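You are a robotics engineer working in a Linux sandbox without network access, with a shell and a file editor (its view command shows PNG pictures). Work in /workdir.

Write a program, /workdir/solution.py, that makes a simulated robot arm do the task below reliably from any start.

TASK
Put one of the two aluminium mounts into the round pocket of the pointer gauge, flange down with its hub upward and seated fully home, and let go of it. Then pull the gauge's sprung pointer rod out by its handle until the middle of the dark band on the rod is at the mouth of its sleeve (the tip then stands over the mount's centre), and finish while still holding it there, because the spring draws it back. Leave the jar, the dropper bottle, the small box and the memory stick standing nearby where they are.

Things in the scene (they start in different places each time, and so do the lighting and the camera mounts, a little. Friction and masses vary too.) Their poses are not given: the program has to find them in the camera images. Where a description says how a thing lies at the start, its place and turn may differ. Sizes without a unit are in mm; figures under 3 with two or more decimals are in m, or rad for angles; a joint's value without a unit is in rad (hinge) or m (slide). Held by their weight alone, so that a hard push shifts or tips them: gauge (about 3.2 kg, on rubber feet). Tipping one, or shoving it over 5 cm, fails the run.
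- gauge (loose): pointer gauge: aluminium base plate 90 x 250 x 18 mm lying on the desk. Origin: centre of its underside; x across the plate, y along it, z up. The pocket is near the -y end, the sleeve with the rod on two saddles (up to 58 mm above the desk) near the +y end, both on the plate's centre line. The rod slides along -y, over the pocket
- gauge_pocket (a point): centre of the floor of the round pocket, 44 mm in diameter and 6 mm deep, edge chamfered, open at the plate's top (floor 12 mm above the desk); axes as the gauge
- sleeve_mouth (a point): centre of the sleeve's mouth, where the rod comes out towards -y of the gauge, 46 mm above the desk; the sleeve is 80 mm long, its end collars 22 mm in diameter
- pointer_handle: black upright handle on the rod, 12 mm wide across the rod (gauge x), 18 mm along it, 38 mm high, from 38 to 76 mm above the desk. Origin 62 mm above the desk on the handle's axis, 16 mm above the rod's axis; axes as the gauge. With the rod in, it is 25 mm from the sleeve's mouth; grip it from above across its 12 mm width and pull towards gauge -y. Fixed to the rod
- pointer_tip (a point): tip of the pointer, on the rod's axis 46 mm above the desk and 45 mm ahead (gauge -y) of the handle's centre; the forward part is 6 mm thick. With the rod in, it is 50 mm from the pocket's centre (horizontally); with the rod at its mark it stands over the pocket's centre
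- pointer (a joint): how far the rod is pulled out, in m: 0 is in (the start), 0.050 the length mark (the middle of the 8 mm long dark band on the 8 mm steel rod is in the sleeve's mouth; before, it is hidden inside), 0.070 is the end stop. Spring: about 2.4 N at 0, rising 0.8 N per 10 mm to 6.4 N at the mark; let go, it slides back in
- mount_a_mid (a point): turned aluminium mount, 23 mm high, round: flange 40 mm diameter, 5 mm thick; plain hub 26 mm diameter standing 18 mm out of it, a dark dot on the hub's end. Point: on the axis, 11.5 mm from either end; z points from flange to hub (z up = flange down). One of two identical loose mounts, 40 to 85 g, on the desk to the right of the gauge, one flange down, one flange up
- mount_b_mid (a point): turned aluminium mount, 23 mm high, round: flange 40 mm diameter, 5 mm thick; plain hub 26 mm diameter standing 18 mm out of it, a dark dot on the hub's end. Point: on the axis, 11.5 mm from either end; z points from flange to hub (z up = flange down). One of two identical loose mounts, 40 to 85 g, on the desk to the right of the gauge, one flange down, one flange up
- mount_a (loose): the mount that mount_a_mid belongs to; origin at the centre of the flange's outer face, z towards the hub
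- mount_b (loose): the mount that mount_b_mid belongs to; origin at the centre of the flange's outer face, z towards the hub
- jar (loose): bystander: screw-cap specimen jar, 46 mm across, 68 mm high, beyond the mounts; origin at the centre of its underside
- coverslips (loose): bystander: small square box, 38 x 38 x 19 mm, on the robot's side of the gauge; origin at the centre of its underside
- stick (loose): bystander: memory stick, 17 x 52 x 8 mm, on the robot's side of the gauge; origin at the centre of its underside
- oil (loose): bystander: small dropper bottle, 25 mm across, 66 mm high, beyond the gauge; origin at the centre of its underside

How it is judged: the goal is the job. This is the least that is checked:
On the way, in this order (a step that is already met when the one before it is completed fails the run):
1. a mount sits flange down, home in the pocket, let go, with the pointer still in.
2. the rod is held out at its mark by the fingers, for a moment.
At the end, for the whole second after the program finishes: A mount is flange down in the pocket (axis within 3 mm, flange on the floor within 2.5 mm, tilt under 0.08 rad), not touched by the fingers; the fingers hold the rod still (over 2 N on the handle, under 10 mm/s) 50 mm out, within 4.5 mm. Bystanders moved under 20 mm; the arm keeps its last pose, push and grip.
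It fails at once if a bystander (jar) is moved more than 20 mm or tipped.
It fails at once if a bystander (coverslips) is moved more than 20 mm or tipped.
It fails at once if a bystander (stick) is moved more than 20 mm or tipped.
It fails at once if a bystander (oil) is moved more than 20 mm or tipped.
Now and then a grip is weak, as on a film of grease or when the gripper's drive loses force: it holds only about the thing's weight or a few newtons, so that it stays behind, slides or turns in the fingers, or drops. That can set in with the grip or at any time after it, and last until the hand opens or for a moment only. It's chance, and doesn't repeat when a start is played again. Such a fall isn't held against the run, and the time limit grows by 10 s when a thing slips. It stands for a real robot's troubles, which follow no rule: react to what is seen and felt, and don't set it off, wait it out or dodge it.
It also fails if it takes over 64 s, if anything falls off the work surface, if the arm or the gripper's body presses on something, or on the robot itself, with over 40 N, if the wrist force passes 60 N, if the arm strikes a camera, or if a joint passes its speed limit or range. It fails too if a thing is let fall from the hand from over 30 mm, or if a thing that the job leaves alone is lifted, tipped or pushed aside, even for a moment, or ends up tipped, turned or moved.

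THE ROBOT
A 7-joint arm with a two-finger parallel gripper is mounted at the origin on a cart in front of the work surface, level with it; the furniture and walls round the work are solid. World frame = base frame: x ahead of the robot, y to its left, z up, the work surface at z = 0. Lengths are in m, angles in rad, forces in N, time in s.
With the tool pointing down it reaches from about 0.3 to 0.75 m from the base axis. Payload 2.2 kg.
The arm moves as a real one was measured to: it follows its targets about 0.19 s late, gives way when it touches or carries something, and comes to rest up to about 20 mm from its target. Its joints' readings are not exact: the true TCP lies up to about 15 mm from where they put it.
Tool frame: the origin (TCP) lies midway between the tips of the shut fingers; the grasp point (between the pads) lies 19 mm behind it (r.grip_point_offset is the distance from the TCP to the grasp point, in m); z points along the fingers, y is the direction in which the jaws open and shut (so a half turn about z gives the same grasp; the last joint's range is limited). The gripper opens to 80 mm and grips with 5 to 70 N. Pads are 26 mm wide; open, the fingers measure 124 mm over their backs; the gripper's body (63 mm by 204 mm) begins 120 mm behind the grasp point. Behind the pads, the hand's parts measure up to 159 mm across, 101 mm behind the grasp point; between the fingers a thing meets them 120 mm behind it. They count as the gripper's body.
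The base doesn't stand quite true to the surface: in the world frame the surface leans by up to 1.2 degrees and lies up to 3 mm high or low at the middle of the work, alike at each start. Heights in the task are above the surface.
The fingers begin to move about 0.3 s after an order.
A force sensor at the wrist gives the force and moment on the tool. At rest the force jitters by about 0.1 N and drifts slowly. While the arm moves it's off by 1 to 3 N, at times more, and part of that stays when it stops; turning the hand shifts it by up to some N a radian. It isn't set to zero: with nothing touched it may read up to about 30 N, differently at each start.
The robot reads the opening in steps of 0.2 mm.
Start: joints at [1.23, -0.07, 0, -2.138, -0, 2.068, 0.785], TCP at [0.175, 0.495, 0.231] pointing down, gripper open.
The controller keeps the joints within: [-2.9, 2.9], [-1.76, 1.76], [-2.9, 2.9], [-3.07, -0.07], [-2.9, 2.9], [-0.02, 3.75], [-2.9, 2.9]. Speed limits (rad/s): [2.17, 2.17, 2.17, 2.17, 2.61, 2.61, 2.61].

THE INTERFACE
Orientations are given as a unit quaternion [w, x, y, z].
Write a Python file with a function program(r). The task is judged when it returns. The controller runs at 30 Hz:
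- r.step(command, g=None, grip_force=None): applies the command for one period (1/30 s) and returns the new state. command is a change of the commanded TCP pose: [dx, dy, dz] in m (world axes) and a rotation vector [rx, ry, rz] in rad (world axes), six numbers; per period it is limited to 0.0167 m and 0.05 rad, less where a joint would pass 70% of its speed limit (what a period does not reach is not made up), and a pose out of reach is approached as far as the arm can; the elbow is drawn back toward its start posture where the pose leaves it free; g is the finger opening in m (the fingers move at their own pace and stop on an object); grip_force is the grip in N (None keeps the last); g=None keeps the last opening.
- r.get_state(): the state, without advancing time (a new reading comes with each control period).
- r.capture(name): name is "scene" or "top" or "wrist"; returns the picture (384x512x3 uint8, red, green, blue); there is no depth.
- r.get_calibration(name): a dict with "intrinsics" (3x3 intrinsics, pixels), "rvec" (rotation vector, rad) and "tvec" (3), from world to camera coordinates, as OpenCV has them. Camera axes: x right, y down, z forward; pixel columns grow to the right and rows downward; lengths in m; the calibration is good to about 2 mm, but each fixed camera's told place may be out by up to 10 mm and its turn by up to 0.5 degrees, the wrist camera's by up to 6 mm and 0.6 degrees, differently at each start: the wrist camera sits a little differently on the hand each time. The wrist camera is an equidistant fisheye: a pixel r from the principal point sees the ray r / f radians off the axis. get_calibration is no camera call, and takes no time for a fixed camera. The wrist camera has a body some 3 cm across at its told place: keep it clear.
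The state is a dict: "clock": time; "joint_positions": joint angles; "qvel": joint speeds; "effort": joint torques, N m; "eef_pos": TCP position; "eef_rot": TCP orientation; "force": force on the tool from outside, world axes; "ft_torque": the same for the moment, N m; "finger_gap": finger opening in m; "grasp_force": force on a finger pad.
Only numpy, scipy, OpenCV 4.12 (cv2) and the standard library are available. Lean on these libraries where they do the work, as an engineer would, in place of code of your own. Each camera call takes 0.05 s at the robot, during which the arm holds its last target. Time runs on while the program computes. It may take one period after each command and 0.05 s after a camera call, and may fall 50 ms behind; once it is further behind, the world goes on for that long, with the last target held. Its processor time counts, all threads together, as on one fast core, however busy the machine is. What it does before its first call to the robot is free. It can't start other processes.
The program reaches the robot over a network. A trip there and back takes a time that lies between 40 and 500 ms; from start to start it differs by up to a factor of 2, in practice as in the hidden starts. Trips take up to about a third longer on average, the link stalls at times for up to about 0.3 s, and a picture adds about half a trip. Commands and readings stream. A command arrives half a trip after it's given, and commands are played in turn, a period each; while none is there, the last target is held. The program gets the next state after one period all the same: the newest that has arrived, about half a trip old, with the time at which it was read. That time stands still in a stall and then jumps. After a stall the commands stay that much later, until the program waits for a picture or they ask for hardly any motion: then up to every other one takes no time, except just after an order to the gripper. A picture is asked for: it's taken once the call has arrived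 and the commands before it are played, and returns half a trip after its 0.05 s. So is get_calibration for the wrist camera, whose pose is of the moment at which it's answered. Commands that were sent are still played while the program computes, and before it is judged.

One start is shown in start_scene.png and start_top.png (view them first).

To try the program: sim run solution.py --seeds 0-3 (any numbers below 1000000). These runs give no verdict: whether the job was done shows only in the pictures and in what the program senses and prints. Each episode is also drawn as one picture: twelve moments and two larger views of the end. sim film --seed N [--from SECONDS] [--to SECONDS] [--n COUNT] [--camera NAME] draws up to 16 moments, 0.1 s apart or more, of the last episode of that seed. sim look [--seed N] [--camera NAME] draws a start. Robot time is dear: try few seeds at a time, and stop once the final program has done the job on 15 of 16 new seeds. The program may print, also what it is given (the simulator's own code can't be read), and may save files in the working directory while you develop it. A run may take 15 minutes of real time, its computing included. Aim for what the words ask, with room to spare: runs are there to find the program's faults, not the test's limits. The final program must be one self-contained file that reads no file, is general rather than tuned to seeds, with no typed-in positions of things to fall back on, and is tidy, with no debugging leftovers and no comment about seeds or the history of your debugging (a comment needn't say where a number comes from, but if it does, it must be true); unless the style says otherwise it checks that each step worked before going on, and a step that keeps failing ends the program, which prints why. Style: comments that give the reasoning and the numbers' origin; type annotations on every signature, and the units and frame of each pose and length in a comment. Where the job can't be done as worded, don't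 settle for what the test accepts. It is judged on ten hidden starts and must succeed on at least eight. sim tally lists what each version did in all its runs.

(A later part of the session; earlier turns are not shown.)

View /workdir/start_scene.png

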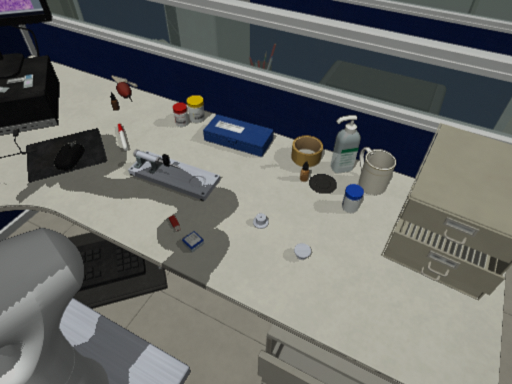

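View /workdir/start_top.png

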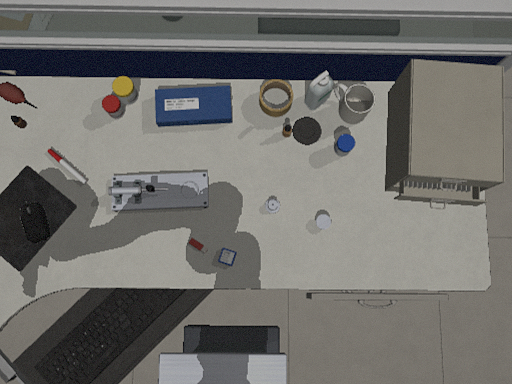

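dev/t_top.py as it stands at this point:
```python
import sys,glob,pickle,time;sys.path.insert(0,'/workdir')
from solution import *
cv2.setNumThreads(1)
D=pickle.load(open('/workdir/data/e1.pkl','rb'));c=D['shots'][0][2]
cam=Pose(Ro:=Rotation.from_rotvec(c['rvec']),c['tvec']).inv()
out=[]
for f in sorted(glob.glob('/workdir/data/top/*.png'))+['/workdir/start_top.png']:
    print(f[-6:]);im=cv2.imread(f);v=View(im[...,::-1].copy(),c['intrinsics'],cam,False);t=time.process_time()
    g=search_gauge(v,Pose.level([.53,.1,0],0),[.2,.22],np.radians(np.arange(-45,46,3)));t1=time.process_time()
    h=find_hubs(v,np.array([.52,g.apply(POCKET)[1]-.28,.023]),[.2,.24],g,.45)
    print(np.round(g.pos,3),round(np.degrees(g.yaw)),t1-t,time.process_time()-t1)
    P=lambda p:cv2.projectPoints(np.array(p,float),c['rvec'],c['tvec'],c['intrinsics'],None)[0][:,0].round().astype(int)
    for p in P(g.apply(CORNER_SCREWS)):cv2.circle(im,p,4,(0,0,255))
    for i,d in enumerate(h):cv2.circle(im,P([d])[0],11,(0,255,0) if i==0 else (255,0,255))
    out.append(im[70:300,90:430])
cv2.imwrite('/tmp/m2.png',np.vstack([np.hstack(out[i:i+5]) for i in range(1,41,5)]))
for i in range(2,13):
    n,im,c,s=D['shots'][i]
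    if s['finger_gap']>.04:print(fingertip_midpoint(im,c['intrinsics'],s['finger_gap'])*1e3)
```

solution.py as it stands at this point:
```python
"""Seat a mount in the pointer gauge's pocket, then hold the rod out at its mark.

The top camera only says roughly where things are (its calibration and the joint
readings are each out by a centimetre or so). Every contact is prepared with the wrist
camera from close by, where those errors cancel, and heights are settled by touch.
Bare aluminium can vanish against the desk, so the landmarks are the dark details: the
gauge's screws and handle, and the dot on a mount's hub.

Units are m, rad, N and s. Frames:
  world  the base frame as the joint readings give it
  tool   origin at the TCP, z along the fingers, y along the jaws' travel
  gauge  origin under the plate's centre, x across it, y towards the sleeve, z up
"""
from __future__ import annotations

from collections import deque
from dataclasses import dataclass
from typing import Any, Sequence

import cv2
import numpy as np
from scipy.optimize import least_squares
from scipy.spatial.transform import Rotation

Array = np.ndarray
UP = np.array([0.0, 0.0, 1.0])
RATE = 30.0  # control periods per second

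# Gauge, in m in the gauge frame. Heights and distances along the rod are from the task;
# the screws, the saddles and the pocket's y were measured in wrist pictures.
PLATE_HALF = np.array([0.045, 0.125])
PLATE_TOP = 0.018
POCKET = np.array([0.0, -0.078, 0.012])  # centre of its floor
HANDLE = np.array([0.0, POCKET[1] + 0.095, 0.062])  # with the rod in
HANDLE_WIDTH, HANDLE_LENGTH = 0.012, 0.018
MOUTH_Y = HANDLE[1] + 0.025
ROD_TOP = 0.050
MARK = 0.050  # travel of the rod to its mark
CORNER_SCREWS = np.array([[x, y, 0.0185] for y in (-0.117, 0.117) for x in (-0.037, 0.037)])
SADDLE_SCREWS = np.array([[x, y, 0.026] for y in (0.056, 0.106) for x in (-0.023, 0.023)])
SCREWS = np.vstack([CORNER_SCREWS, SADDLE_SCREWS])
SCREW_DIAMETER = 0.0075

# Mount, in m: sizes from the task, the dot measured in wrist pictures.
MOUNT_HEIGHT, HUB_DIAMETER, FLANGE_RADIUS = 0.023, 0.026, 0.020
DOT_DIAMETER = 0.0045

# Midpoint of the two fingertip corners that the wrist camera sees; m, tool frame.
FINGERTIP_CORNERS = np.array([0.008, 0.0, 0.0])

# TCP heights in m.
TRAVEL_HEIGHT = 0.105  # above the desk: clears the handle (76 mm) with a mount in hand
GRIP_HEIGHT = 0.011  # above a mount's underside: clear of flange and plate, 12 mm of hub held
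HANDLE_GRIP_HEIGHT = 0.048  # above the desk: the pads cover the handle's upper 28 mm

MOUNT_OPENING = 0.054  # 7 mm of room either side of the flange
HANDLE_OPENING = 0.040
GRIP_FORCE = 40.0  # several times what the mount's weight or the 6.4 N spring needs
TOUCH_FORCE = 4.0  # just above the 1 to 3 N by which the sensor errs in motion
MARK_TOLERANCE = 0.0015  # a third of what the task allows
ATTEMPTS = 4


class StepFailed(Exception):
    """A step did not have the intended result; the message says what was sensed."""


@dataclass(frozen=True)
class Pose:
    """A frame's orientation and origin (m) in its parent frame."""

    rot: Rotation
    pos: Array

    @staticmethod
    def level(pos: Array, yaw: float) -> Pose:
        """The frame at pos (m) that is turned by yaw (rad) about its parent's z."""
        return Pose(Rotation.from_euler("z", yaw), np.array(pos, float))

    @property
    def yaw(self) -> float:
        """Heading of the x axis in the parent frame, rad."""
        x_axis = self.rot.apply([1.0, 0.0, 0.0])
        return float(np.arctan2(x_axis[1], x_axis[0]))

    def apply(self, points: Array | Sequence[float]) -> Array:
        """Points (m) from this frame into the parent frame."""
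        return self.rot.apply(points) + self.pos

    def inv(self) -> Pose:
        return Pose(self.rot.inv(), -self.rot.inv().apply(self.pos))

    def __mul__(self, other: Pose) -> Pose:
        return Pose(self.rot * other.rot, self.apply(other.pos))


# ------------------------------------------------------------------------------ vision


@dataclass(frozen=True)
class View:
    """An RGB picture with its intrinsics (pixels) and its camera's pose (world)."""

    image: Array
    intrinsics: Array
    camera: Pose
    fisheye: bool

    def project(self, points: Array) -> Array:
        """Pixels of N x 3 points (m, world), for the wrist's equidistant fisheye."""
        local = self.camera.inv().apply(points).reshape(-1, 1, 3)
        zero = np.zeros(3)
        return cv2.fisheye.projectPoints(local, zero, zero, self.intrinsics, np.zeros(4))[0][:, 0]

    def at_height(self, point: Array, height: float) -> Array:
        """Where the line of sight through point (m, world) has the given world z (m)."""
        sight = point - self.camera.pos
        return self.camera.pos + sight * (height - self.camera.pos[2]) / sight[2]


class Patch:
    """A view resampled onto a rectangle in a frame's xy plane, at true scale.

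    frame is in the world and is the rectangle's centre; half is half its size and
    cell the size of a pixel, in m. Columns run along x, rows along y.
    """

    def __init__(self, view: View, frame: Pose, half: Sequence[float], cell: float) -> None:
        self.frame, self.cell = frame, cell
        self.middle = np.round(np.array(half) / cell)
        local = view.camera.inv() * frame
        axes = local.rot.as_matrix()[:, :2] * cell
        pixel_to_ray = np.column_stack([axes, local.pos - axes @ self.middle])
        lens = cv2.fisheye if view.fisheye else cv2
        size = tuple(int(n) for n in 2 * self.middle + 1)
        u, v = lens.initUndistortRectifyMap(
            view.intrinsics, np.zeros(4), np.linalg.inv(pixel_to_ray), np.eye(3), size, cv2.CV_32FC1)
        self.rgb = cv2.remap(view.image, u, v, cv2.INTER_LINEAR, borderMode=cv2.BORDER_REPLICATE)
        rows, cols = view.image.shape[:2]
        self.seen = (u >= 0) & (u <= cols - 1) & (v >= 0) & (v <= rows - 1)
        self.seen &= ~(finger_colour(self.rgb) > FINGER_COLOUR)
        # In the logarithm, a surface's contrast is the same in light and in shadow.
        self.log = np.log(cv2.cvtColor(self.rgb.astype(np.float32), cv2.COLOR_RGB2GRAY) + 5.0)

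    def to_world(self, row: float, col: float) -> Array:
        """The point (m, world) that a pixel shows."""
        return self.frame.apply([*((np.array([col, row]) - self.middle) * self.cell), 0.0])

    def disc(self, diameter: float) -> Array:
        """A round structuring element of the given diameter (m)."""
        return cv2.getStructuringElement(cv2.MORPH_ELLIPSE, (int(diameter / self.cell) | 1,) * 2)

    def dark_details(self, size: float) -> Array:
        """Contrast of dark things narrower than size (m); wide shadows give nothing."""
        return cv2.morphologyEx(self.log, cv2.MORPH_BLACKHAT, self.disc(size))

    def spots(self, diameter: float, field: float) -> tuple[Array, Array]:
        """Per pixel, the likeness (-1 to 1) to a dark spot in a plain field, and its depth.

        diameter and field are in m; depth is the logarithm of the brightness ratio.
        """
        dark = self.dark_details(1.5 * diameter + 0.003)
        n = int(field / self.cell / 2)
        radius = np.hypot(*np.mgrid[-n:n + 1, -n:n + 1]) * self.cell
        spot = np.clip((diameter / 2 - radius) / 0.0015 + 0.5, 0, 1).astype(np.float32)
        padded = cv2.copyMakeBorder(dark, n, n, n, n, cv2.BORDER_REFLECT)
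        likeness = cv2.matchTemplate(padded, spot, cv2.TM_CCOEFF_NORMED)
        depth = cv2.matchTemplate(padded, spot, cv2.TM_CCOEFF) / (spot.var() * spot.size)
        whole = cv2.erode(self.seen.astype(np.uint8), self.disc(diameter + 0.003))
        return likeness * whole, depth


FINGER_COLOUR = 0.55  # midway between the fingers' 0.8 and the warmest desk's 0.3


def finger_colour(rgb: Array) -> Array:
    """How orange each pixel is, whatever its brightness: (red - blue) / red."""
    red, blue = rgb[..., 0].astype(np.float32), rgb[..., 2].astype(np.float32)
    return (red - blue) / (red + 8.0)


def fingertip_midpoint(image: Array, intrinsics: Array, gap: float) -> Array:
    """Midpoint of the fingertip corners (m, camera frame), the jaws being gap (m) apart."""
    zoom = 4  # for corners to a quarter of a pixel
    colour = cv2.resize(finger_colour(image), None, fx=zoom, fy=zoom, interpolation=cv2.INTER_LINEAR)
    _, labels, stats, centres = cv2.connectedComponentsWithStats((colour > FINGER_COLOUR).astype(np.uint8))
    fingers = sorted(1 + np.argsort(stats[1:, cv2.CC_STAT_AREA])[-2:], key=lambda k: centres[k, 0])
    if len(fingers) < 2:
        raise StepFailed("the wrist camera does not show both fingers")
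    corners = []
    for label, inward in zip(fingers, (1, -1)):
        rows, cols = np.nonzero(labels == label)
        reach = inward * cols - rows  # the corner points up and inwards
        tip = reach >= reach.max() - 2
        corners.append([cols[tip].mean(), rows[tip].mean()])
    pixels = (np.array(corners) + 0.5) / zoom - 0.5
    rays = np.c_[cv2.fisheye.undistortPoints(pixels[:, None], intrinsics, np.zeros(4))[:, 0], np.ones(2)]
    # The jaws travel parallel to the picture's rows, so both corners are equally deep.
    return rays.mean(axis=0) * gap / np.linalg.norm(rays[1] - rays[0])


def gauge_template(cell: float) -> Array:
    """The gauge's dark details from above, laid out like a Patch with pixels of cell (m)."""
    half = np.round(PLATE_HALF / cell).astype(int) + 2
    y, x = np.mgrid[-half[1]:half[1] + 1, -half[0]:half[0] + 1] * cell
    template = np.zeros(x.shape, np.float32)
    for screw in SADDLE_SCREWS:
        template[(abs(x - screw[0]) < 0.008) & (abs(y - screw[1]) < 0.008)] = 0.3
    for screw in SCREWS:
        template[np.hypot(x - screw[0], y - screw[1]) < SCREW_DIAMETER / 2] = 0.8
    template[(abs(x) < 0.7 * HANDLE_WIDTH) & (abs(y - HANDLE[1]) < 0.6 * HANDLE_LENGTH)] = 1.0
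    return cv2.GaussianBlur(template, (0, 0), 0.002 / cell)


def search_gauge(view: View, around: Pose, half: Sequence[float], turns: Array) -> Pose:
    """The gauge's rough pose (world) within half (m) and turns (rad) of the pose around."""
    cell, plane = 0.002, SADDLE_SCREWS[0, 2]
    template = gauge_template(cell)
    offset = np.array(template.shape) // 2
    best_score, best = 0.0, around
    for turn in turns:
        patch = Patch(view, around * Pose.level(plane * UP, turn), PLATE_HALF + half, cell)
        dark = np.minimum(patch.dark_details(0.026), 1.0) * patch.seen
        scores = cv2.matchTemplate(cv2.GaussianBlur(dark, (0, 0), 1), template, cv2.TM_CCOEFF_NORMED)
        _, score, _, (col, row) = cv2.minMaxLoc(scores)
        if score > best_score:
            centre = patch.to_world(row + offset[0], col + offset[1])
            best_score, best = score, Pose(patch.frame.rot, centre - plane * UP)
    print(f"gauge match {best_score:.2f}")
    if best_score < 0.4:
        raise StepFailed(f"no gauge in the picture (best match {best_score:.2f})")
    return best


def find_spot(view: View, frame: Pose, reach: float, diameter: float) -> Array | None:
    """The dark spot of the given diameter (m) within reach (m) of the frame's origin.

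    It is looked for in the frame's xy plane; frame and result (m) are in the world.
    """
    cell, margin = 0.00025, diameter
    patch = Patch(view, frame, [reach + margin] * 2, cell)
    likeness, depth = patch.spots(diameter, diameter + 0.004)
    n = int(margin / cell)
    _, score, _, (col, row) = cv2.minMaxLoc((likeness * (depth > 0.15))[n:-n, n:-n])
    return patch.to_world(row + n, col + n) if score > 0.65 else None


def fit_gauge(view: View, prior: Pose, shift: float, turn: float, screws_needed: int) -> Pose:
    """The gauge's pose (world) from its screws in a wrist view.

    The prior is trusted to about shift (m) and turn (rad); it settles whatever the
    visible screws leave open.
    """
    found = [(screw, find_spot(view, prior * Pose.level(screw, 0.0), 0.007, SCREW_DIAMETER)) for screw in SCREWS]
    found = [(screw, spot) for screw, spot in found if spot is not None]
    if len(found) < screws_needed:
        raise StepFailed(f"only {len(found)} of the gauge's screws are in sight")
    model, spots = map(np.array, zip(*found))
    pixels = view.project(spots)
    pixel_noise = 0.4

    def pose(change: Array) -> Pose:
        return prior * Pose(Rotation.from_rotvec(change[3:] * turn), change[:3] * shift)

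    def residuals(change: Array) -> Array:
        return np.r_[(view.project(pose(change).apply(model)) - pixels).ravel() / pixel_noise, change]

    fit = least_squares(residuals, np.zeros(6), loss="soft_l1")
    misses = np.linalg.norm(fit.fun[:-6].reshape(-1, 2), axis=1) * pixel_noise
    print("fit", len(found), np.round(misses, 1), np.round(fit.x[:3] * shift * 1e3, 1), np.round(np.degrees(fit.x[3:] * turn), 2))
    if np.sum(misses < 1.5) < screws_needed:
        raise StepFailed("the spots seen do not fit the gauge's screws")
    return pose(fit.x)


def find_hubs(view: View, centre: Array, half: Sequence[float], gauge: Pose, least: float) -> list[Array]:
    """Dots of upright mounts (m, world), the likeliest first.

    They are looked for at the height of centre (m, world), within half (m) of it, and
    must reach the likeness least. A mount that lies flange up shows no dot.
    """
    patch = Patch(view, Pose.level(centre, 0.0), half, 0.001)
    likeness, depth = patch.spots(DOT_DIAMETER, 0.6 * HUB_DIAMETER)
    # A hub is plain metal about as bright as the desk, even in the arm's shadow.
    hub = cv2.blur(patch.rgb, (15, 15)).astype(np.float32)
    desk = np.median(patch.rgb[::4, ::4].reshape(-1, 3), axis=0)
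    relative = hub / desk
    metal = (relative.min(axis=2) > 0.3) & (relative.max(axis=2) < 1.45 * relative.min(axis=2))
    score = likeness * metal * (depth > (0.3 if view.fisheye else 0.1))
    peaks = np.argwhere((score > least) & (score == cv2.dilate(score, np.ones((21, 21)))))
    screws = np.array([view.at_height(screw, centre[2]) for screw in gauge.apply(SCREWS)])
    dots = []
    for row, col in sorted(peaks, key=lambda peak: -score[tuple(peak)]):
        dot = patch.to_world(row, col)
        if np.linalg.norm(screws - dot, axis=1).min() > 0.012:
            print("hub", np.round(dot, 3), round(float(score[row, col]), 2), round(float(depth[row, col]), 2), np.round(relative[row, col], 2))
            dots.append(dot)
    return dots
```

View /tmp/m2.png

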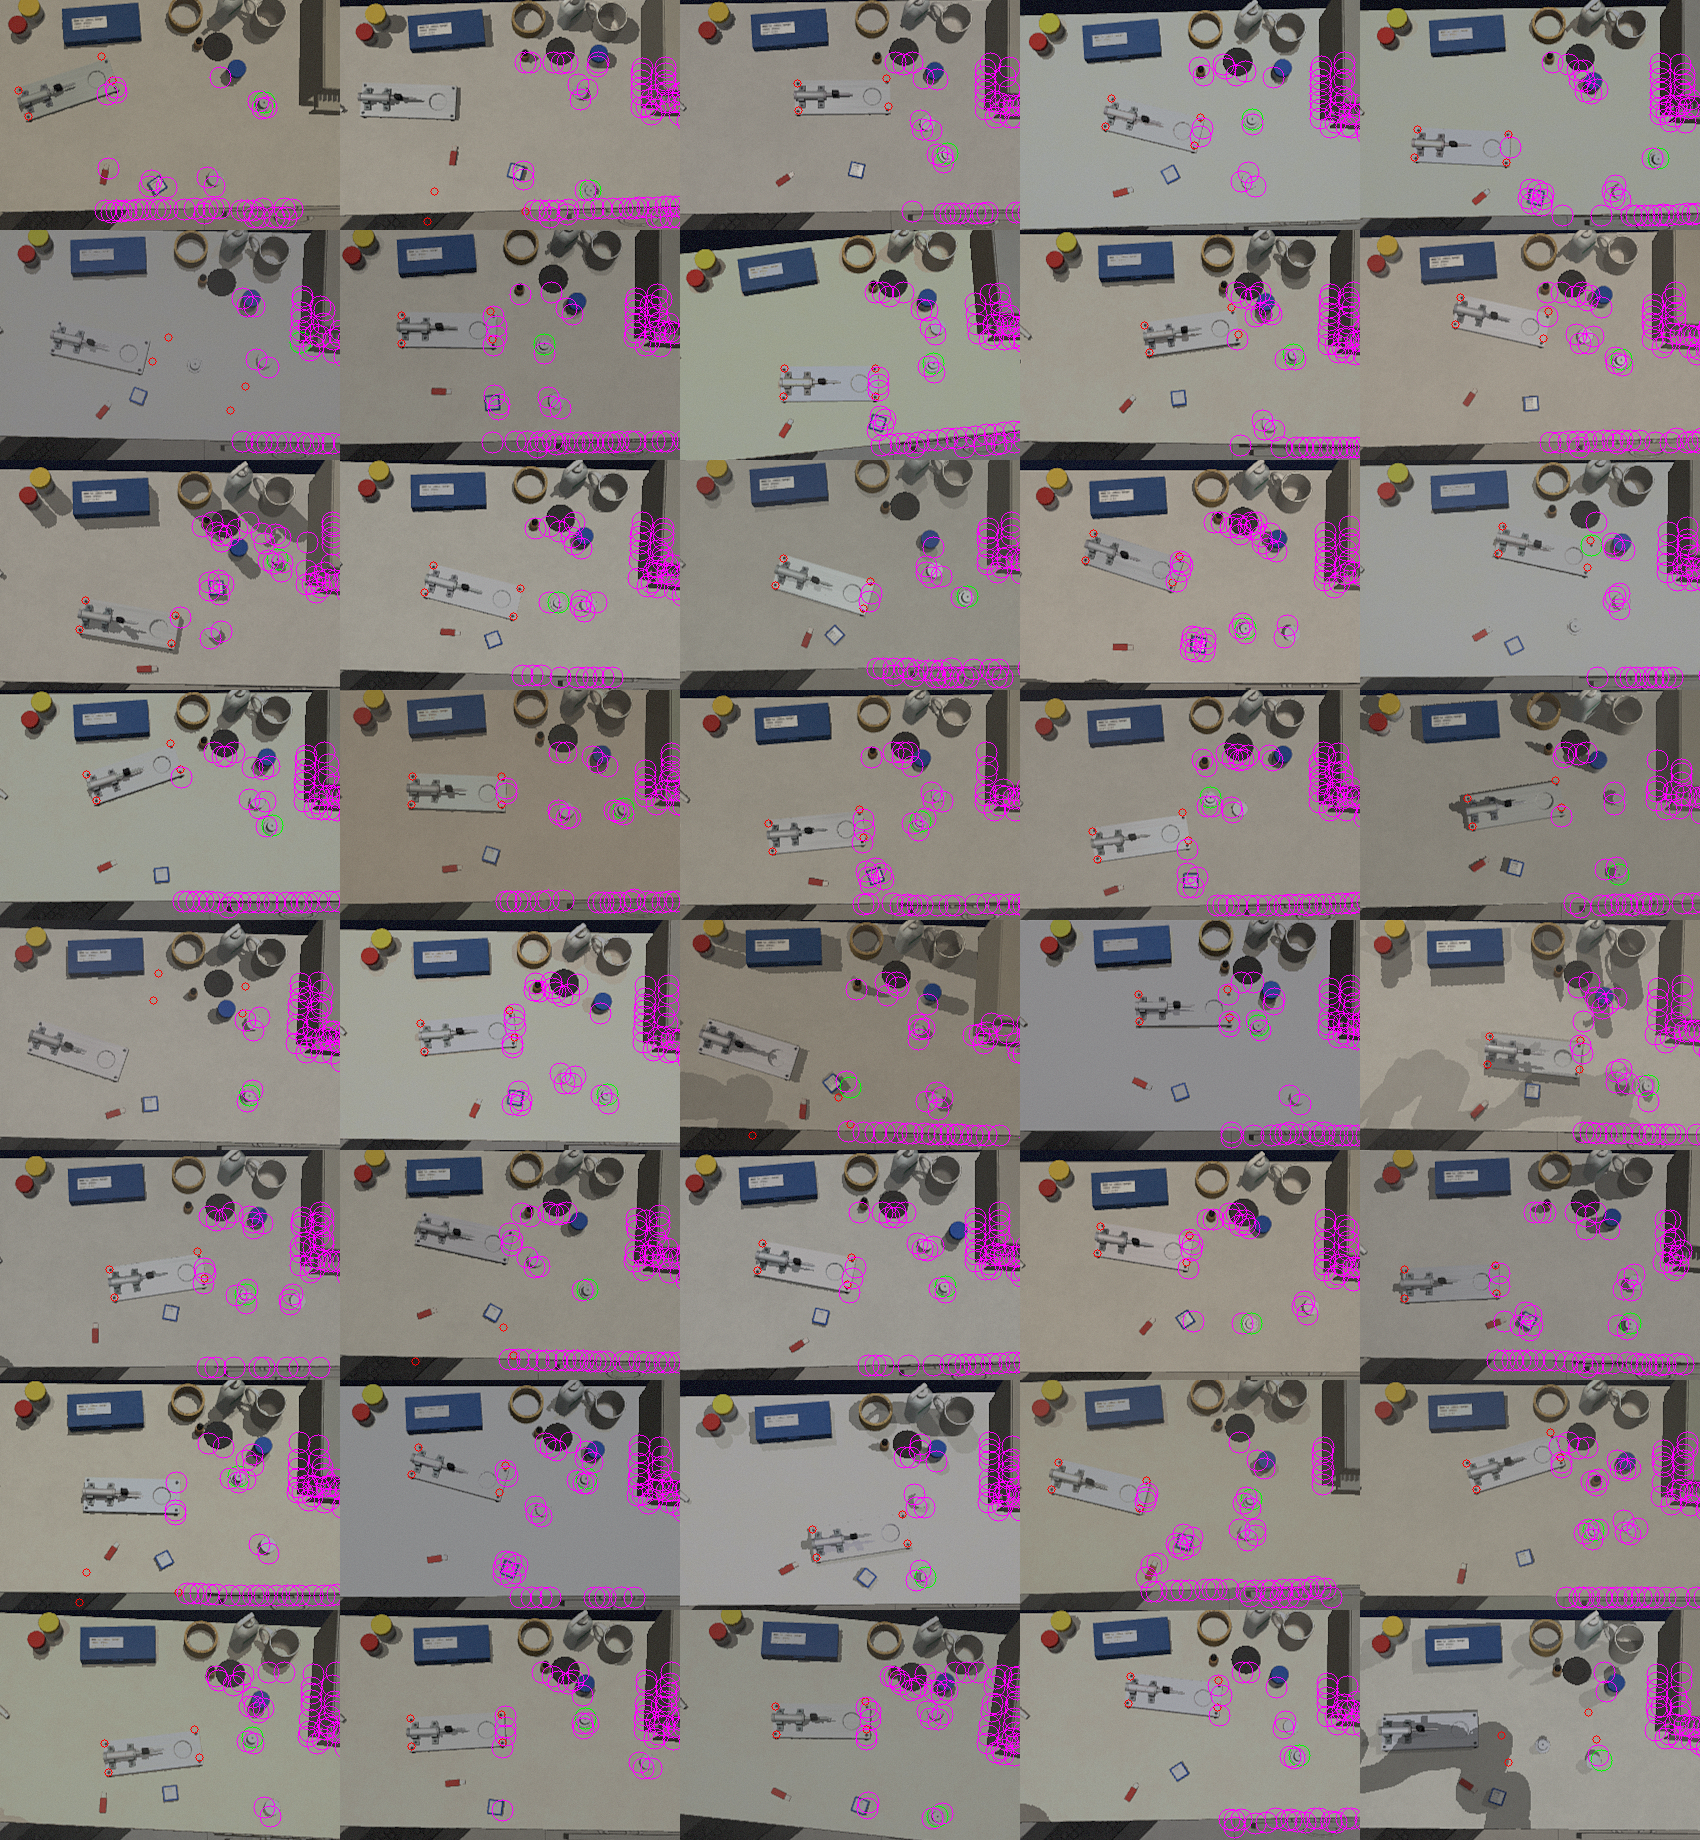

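```bash
cd /workdir; python3 - <<'E'
s=open('solution.py').read()
a=s.index('def gauge_template');b=s.index('def find_spot')
s=s[:a]+'''def search_gauge(view: View, around: Pose, half: Sequence[float], turns: Array) -> Pose:
    """The gauge's rough pose (world) within half (m) and turns (rad) of the pose around.

    The score is a geometric mean over the gauge's parts, so all of them must be there.
    """
    cell, margin = 0.002, np.linalg.norm(PLATE_HALF)
    patch = Patch(view, around * Pose.level(PLATE_TOP * UP, 0.0), np.array(half) + margin, cell)
    likeness, depth = patch.spots(SCREW_DIAMETER, 0.014)
    dark = cv2.blur(patch.dark_details(0.026) * patch.seen, (5, 5))
    # Each map is widened by what parallax and the step between turns can displace its part.
    screw = cv2.dilate(likeness * np.clip(depth / 0.3, 0, 1), patch.disc(0.008))
    saddle = cv2.dilate(dark / 0.3, patch.disc(0.006))
    handle = cv2.dilate(dark / 0.8, patch.disc(0.020))
    bare = 1 - dark / 0.6
    bare_plate = [[x, y] for x in (-0.028, 0.028) for y in (-0.04, 0.0, 0.025)] + [POCKET[:2]]
    parts = [(np.log(np.clip(evidence, 0.1, 1)), np.array(points)[:, :2]) for evidence, points in
             [(screw, CORNER_SCREWS), (saddle, SADDLE_SCREWS), (handle, [HANDLE] * 3), (bare, bare_plate)]]
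    n = int(margin / cell)
    rows, cols = dark.shape
    best_score, best = 0.0, around
    for turn in turns:
        spin = Rotation.from_euler("z", turn).as_matrix()[:2, :2]
        votes = [evidence[n + dy:rows - n + dy, n + dx:cols - n + dx]
                 for evidence, points in parts for dx, dy in np.round(points @ spin.T / cell).astype(int)]
        _, score, _, (col, row) = cv2.minMaxLoc(cv2.blur(np.exp(sum(votes) / len(votes)), (3, 3)))
        if score > best_score:
            best_score, best = score, Pose.level(patch.to_world(row + n, col + n) - PLATE_TOP * UP, around.yaw + turn)
    print(f"gauge match {best_score:.2f}")
    if best_score < 0.5:
        raise StepFailed(f"no gauge in the picture (best match {best_score:.2f})")
    return best


'''+s[b:]
a=s.index('def find_hubs')
s=s[:a]+'''def find_hubs(view: View, centre: Array, half: Sequence[float], gauge: Pose) -> list[Array]:
    """Dots of upright mounts (m, world), the likeliest first.

    They are looked for at the height of centre (m, world), within half (m) of it.
    A mount that lies flange up shows no dot.
    """
    patch = Patch(view, Pose.level(centre, 0.0), half, 0.001)
    likeness, depth = patch.spots(DOT_DIAMETER, 0.6 * HUB_DIAMETER)
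    # The top camera blurs the dot to about half the depth that the wrist camera sees.
    score = likeness * np.clip(depth / (0.5 if view.fisheye else 0.25), 0, 1)
    # The hub is bare metal, about the desk's colour, and stands clear of other details.
    tint = cv2.blur(patch.rgb, (15, 15)) / np.median(patch.rgb[::4, ::4], axis=(0, 1))
    score *= tint.max(axis=2) < 1.4 * tint.min(axis=2)
    radius = np.hypot(*np.mgrid[-40:41, -40:41]) * patch.cell
    ring = ((radius > 1.4 * FLANGE_RADIUS) & (radius < 2 * FLANGE_RADIUS)).astype(np.float32)
    score -= 3 * cv2.filter2D(patch.dark_details(0.010) * patch.seen, -1, ring / ring.sum())
    peaks = np.argwhere((score > 0.4) & (score == cv2.dilate(score, np.ones((31, 31)))))
    screws = np.array([view.at_height(screw, centre[2]) for screw in gauge.apply(SCREWS)])
    dots = []
    for row, col in sorted(peaks, key=lambda peak: -score[tuple(peak)]):
        dot = patch.to_world(row, col)
        if np.linalg.norm(screws - dot, axis=1).min() > 0.015:
            print("hub", np.round(dot[:2], 3), round(float(score[row, col]), 2), end=" ")
            dots.append(dot)
    return dots
'''
open('solution.py','w').write(s)
E
sed -i 's/,g,.45)/,g)/; s/print(f\[-6:\])/print(f[-6:],end=" ")/; s/\[.2,.22\]/[.2,.25]/; s/print(np.round(g.pos,3),round(np.degrees(g.yaw)),t1-t,time.process_time()-t1)/print("G",np.round(g.pos[:2],3),round(np.degrees(g.yaw)),round(time.process_time()-t,2))/' dev/t_top.py; python3 dev/t_top.py | head -82 | paste - - | cut -c1-220
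```

View /tmp/m2.png

```text
00.png gauge match 0.95	hub [ 0.569 -0.134] 0.89 hub [ 0.549 -0.446] 0.71 hub [ 0.57  -0.419] 0.67 hub [ 0.72  -0.136] 0.6 hub [ 0.72  -0.153] 0.59 hub [ 0.395 -0.157] 0.58 hub [ 0.712 -0.244] 0.52 hub [ 0.712 -0.183] 0.
01.png gauge match 0.93	hub [ 0.611 -0.304] 0.85 hub [0.335 0.05 ] 0.56 hub [ 0.339 -0.094] 0.53 hub [ 0.341 -0.167] 0.52 hub [ 0.396 -0.17 ] 0.51 hub [ 0.32  -0.319] 0.51 hub [ 0.419 -0.152] 0.5 hub [ 0.338 -0.386] 0.5 
02.png gauge match 0.94	hub [ 0.385 -0.262] 0.88 hub [ 0.72  -0.115] 0.79 hub [0.493 0.073] 0.74 hub [0.33  0.033] 0.68 hub [ 0.72  -0.292] 0.64 hub [ 0.72  -0.175] 0.58 hub [ 0.72  -0.212] 0.58 hub [ 0.336 -0.157] 0.56 
03.png gauge match 0.95	hub [ 0.478 -0.308] 0.86 hub [ 0.476 -0.283] 0.74 hub [ 0.712 -0.202] 0.74 hub [ 0.72  -0.224] 0.72 hub [ 0.594 -0.408] 0.67 hub [ 0.72  -0.181] 0.65 hub [ 0.553 -0.239] 0.61 hub [ 0.573 -0.434] 0
04.png gauge match 0.96	hub [ 0.568 -0.22 ] 0.86 hub [ 0.548 -0.421] 0.62 hub [ 0.542 -0.559] 0.6 hub [ 0.408 -0.188] 0.6 hub [ 0.715 -0.148] 0.55 hub [ 0.607 -0.559] 0.5 hub [ 0.569 -0.396] 0.49 hub [ 0.685 -0.182] 0.47
05.png gauge match 0.95	hub [ 0.465 -0.385] 0.88 hub [ 0.562 -0.421] 0.53 hub [ 0.72  -0.119] 0.48 hub [ 0.397 -0.274] 0.47 hub [ 0.715 -0.162] 0.46 hub [ 0.328 -0.476] 0.46 hub [ 0.325 -0.361] 0.46 hub [ 0.637 -0.221] 0
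06.png gauge match 0.95	hub [ 0.529 -0.124] 0.87 hub [ 0.72  -0.171] 0.73 hub [ 0.586 -0.395] 0.72 hub [ 0.72 -0.22] 0.72 hub [ 0.576 -0.43 ] 0.62 hub [0.431 0.006] 0.58 hub [ 0.681 -0.281] 0.56 hub [ 0.567 -0.004] 0.55 
07.png gauge match 0.92	hub [ 0.581 -0.148] 0.86 hub [ 0.599 -0.382] 0.68 hub [ 0.443 -0.158] 0.6 hub [ 0.327 -0.175] 0.6 hub [ 0.72  -0.168] 0.57 hub [ 0.633 -0.386] 0.57 hub [ 0.578 -0.409] 0.53 hub [ 0.422 -0.16 ] 0.5
08.png gauge match 0.96	hub [ 0.53  -0.274] 0.88 hub [ 0.495 -0.132] 0.8 hub [ 0.72  -0.126] 0.74 hub [ 0.72 -0.2 ] 0.71 hub [ 0.592 -0.419] 0.7 hub [ 0.624 -0.268] 0.65 hub [ 0.64 -0.57] 0.6 hub [ 0.477 -0.132] 0.57 hub
09.png gauge match 0.95	hub [ 0.554 -0.326] 0.88 hub [ 0.56  -0.441] 0.7 hub [ 0.547 -0.659] 0.66 hub [ 0.72  -0.183] 0.63 hub [ 0.563 -0.645] 0.6 hub [ 0.32  -0.647] 0.6 hub [ 0.541 -0.304] 0.56 hub [ 0.592 -0.582] 0.54
10.png gauge match 0.95	hub [ 0.54  -0.293] 0.85 hub [ 0.72  -0.142] 0.76 hub [ 0.554 -0.524] 0.68 hub [ 0.594 -0.376] 0.62 hub [ 0.573 -0.4  ] 0.61 hub [ 0.608 -0.549] 0.53 hub [ 0.567 -0.497] 0.49 hub [ 0.336 -0.289] 0
11.png gauge match 0.94	hub [ 0.62  -0.339] 0.89 hub [ 0.662 -0.305] 0.77 hub [ 0.415 -0.16 ] 0.73 hub [ 0.433 -0.188] 0.72 hub [ 0.546 -0.447] 0.7 hub [ 0.554 -0.409] 0.6 hub [ 0.586 -0.459] 0.58 hub [ 0.683 -0.194] 0.5
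12.png gauge match 0.96	hub [ 0.507 -0.184] 0.88 hub [ 0.57  -0.391] 0.61 hub [ 0.549 -0.412] 0.56 hub [ 0.696 -0.188] 0.56 hub [ 0.702 -0.127] 0.54 hub [ 0.577 -0.552] 0.49 hub [ 0.708 -0.165] 0.49 hub [ 0.32  -0.313] 0
13.png gauge match 0.95	hub [ 0.522 -0.36 ] 0.87 hub [ 0.586 -0.44 ] 0.64 hub [ 0.607 -0.416] 0.6 hub [ 0.32 -0.34] 0.57 hub [ 0.578 -0.568] 0.55 hub [ 0.633 -0.58 ] 0.51 hub [ 0.34  -0.167] 0.5 hub [ 0.345 -0.399] 0.49 
14.png gauge match 0.96	hub [ 0.44 -0.2 ] 0.9 hub [ 0.72  -0.125] 0.72 hub [ 0.565 -0.406] 0.68 hub [ 0.545 -0.431] 0.65 hub [ 0.642 -0.286] 0.53 hub [ 0.706 -0.167] 0.52 hub [ 0.447 -0.305] 0.52 hub [ 0.417 -0.298] 0.51
15.png gauge match 0.96	hub [ 0.565 -0.439] 0.7 hub [ 0.72  -0.235] 0.7 hub [ 0.489 -0.287] 0.6 hub [ 0.454 -0.682] 0.6 hub [ 0.591 -0.669] 0.56 hub [ 0.6   -0.595] 0.56 hub [ 0.622 -0.634] 0.51 hub [ 0.428 -0.681] 0.5 h
16.png gauge match 0.94	hub [ 0.525 -0.321] 0.86 hub [ 0.72  -0.231] 0.67 hub [ 0.72  -0.178] 0.65 hub [ 0.593 -0.266] 0.61 hub [ 0.57  -0.431] 0.59 hub [ 0.71  -0.196] 0.58 hub [ 0.333 -0.534] 0.54 hub [ 0.589 -0.408] 0
17.png gauge match 0.94	hub [ 0.569 -0.353] 0.86 hub [ 0.602 -0.411] 0.71 hub [ 0.592 -0.45 ] 0.61 hub [ 0.564 -0.328] 0.56 hub [ 0.72  -0.191] 0.49 hub [ 0.72  -0.209] 0.48 hub [ 0.622 -0.051] 0.46 hub [ 0.554 -0.187] 0
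18.png gauge match 0.94	hub [ 0.535 -0.241] 0.86 hub [ 0.586 -0.41 ] 0.69 hub [ 0.565 -0.433] 0.69 hub [ 0.589 -0.298] 0.65 hub [ 0.531 -0.219] 0.63 hub [ 0.591 -0.277] 0.6 hub [ 0.545 -0.56 ] 0.6 hub [ 0.72  -0.175] 0.5
19.png gauge match 0.94	hub [ 0.598 -0.113] 0.89 hub [ 0.572 -0.168] 0.69 hub [ 0.564 -0.417] 0.61 hub [ 0.702 -0.199] 0.6 hub [ 0.681 -0.104] 0.56 hub [ 0.584 -0.394] 0.56 hub [ 0.701 -0.103] 0.53 hub [ 0.646 -0.398] 0.
20.png gauge match 0.94	hub [ 0.4   -0.283] 0.87 hub [ 0.569 -0.411] 0.65 hub [ 0.72  -0.208] 0.63 hub [ 0.549 -0.536] 0.58 hub [ 0.591 -0.387] 0.51 hub [ 0.419 -0.276] 0.5 hub [ 0.58  -0.278] 0.5 hub [ 0.72  -0.153] 0.5
21.png gauge match 0.93	hub [ 0.422 -0.259] 0.86 hub [0.377 0.064] 0.76 hub [ 0.619 -0.256] 0.62 hub [ 0.557 -0.385] 0.6 hub [ 0.698 -0.117] 0.59 hub [ 0.591 -0.276] 0.58 hub [0.482 0.064] 0.57 hub [ 0.607 -0.391] 0.52 h
22.png gauge match 0.95	hub [ 0.425 -0.304] 0.88 hub [ 0.537 -0.427] 0.71 hub [ 0.56  -0.404] 0.59 hub [ 0.7   -0.417] 0.52 hub [ 0.597 -0.074] 0.51 hub [ 0.717 -0.129] 0.5 hub [ 0.704 -0.17 ] 0.48 hub [ 0.515 -0.516] 0.
23.png gauge match 0.93	hub [ 0.592 -0.237] 0.83 hub [ 0.72  -0.153] 0.68 hub [ 0.389 -0.282] 0.63 hub [ 0.332 -0.092] 0.6 hub [0.334 0.067] 0.59 hub [0.334 0.002] 0.58 hub [ 0.683 -0.159] 0.56 hub [ 0.331 -0.121] 0.55 h
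24.png gauge match 0.95	hub [ 0.603 -0.237] 0.88 hub [ 0.594 -0.418] 0.59 hub [ 0.571 -0.443] 0.58 hub [ 0.324 -0.216] 0.55 hub [ 0.422 -0.311] 0.54 hub [ 0.72  -0.196] 0.53 hub [ 0.333 -0.364] 0.51 hub [ 0.72  -0.228] 0
25.png gauge match 0.91	hub [ 0.447 -0.36 ] 0.86 hub [ 0.58  -0.385] 0.73 hub [ 0.456 -0.279] 0.7 hub [ 0.384 -0.635] 0.68 hub [ 0.345 -0.634] 0.68 hub [ 0.572 -0.423] 0.66 hub [ 0.466 -0.637] 0.66 hub [ 0.425 -0.636] 0.
26.png gauge match 0.96	hub [ 0.502 -0.251] 0.89 hub [ 0.558 -0.42 ] 0.67 hub [ 0.475 -0.366] 0.64 hub [ 0.592 -0.548] 0.63 hub [ 0.578 -0.396] 0.61 hub [ 0.709 -0.165] 0.6 hub [ 0.677 -0.278] 0.55 hub [ 0.628 -0.4  ] 0.
27.png gauge match 0.94	hub [ 0.514 -0.258] 0.85 hub [ 0.565 -0.404] 0.64 hub [ 0.72  -0.208] 0.63 hub [ 0.72 -0.16] 0.61 hub [ 0.552 -0.538] 0.61 hub [ 0.71  -0.113] 0.6 hub [ 0.572 -0.123] 0.51 hub [ 0.331 -0.423] 0.5 
28.png gauge match 0.95	hub [ 0.523 -0.302] 0.88 hub [ 0.637 -0.236] 0.65 hub [ 0.72  -0.205] 0.64 hub [ 0.568 -0.408] 0.64 hub [ 0.72  -0.145] 0.64 hub [ 0.332 -0.513] 0.61 hub [ 0.72  -0.083] 0.61 hub [ 0.589 -0.384] 0
29.png gauge match 0.96	hub [ 0.428 -0.214] 0.86 hub [ 0.427 -0.191] 0.66 hub [ 0.542 -0.43 ] 0.61 hub [ 0.712 -0.119] 0.53 hub [ 0.524 -0.519] 0.52 hub [ 0.433 -0.07 ] 0.51 hub [ 0.45  -0.358] 0.48 hub [ 0.686 -0.206] 0
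30.png gauge match 0.96	hub [ 0.427 -0.312] 0.84 hub [ 0.586 -0.406] 0.7 hub [ 0.72  -0.086] 0.68 hub [ 0.565 -0.431] 0.66 hub [ 0.512 -0.319] 0.61 hub [ 0.673 -0.267] 0.6 hub [ 0.72 -0.18] 0.59 hub [ 0.72  -0.233] 0.57 
31.png gauge match 0.94	hub [ 0.628 -0.239] 0.86 hub [ 0.452 -0.286] 0.6 hub [ 0.583 -0.389] 0.58 hub [ 0.563 -0.414] 0.58 hub [ 0.688 -0.277] 0.56 hub [ 0.597 -0.541] 0.54 hub [ 0.428 -0.307] 0.53 hub [ 0.716 -0.161] 0.
32.png gauge match 0.96	hub [ 0.622 -0.257] 0.85 hub [ 0.32  -0.282] 0.61 hub [ 0.578 -0.389] 0.6 hub [ 0.522 -0.141] 0.58 hub [ 0.557 -0.415] 0.58 hub [ 0.72  -0.218] 0.56 hub [ 0.32  -0.336] 0.54 hub [ 0.32  -0.367] 0.
33.png gauge match 0.95	hub [ 0.369 -0.248] 0.87 hub [ 0.58  -0.226] 0.71 hub [ 0.386 -0.236] 0.63 hub [ 0.669 -0.287] 0.59 hub [ 0.545 -0.231] 0.57 hub [ 0.539 -0.44 ] 0.56 hub [ 0.56  -0.416] 0.56 hub [ 0.58  -0.418] 0
34.png gauge match 0.96	hub [ 0.568 -0.217] 0.82 hub [ 0.607 -0.403] 0.78 hub [ 0.32  -0.329] 0.69 hub [0.332 0.038] 0.65 hub [ 0.72  -0.189] 0.58 hub [ 0.32 -0.41] 0.54 hub [ 0.461 -0.206] 0.53 hub [ 0.672 -0.236] 0.51 
35.png gauge match 0.96	hub [ 0.487 -0.221] 0.87 hub [ 0.567 -0.435] 0.65 hub [ 0.72  -0.161] 0.6 hub [ 0.708 -0.137] 0.6 hub [ 0.576 -0.399] 0.6 hub [ 0.605 -0.232] 0.59 hub [ 0.586 -0.576] 0.58 hub [ 0.492 -0.333] 0.49
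36.png gauge match 0.96	hub [ 0.544 -0.272] 0.85 hub [ 0.529 -0.439] 0.68 hub [ 0.555 -0.594] 0.57 hub [ 0.699 -0.189] 0.55 hub [ 0.546 -0.577] 0.53 hub [ 0.367 -0.294] 0.51 hub [ 0.549 -0.416] 0.51 hub [ 0.504 -0.529] 0
37.png gauge match 0.97	hub [ 0.595 -0.254] 0.87 hub [ 0.657 -0.249] 0.61 hub [ 0.565 -0.406] 0.61 hub [ 0.554 -0.442] 0.58 hub [ 0.72  -0.146] 0.57 hub [ 0.523 -0.52 ] 0.56 hub [ 0.36 -0.04] 0.55 hub [ 0.48 -0.39] 0.51 
38.png gauge match 0.96	hub [ 0.346 -0.278] 0.85 hub [ 0.72  -0.397] 0.74 hub [ 0.506 -0.432] 0.7 hub [ 0.366 -0.104] 0.64 hub [ 0.528 -0.412] 0.64 hub [ 0.72  -0.338] 0.63 hub [ 0.537 -0.564] 0.55 hub [ 0.683 -0.247] 0.
39.png gauge match 0.96	hub [ 0.499 -0.339] 0.89 hub [ 0.72  -0.217] 0.65 hub [ 0.72  -0.197] 0.64 hub [ 0.579 -0.439] 0.61 hub [ 0.559 -0.533] 0.61 hub [ 0.573 -0.578] 0.59 hub [ 0.615 -0.594] 0.57 hub [ 0.57  -0.301] 0
op.png gauge match 0.95	hub [ 0.527 -0.093] 0.89 hub [ 0.486 -0.241] 0.56 hub [ 0.49  -0.201] 0.54 hub [ 0.712 -0.134] 0.52 hub [ 0.668 -0.259] 0.52 hub [ 0.611 -0.389] 0.51 hub [ 0.566 -0.383] 0.49 hub [0.578 0.073] 0.4
```

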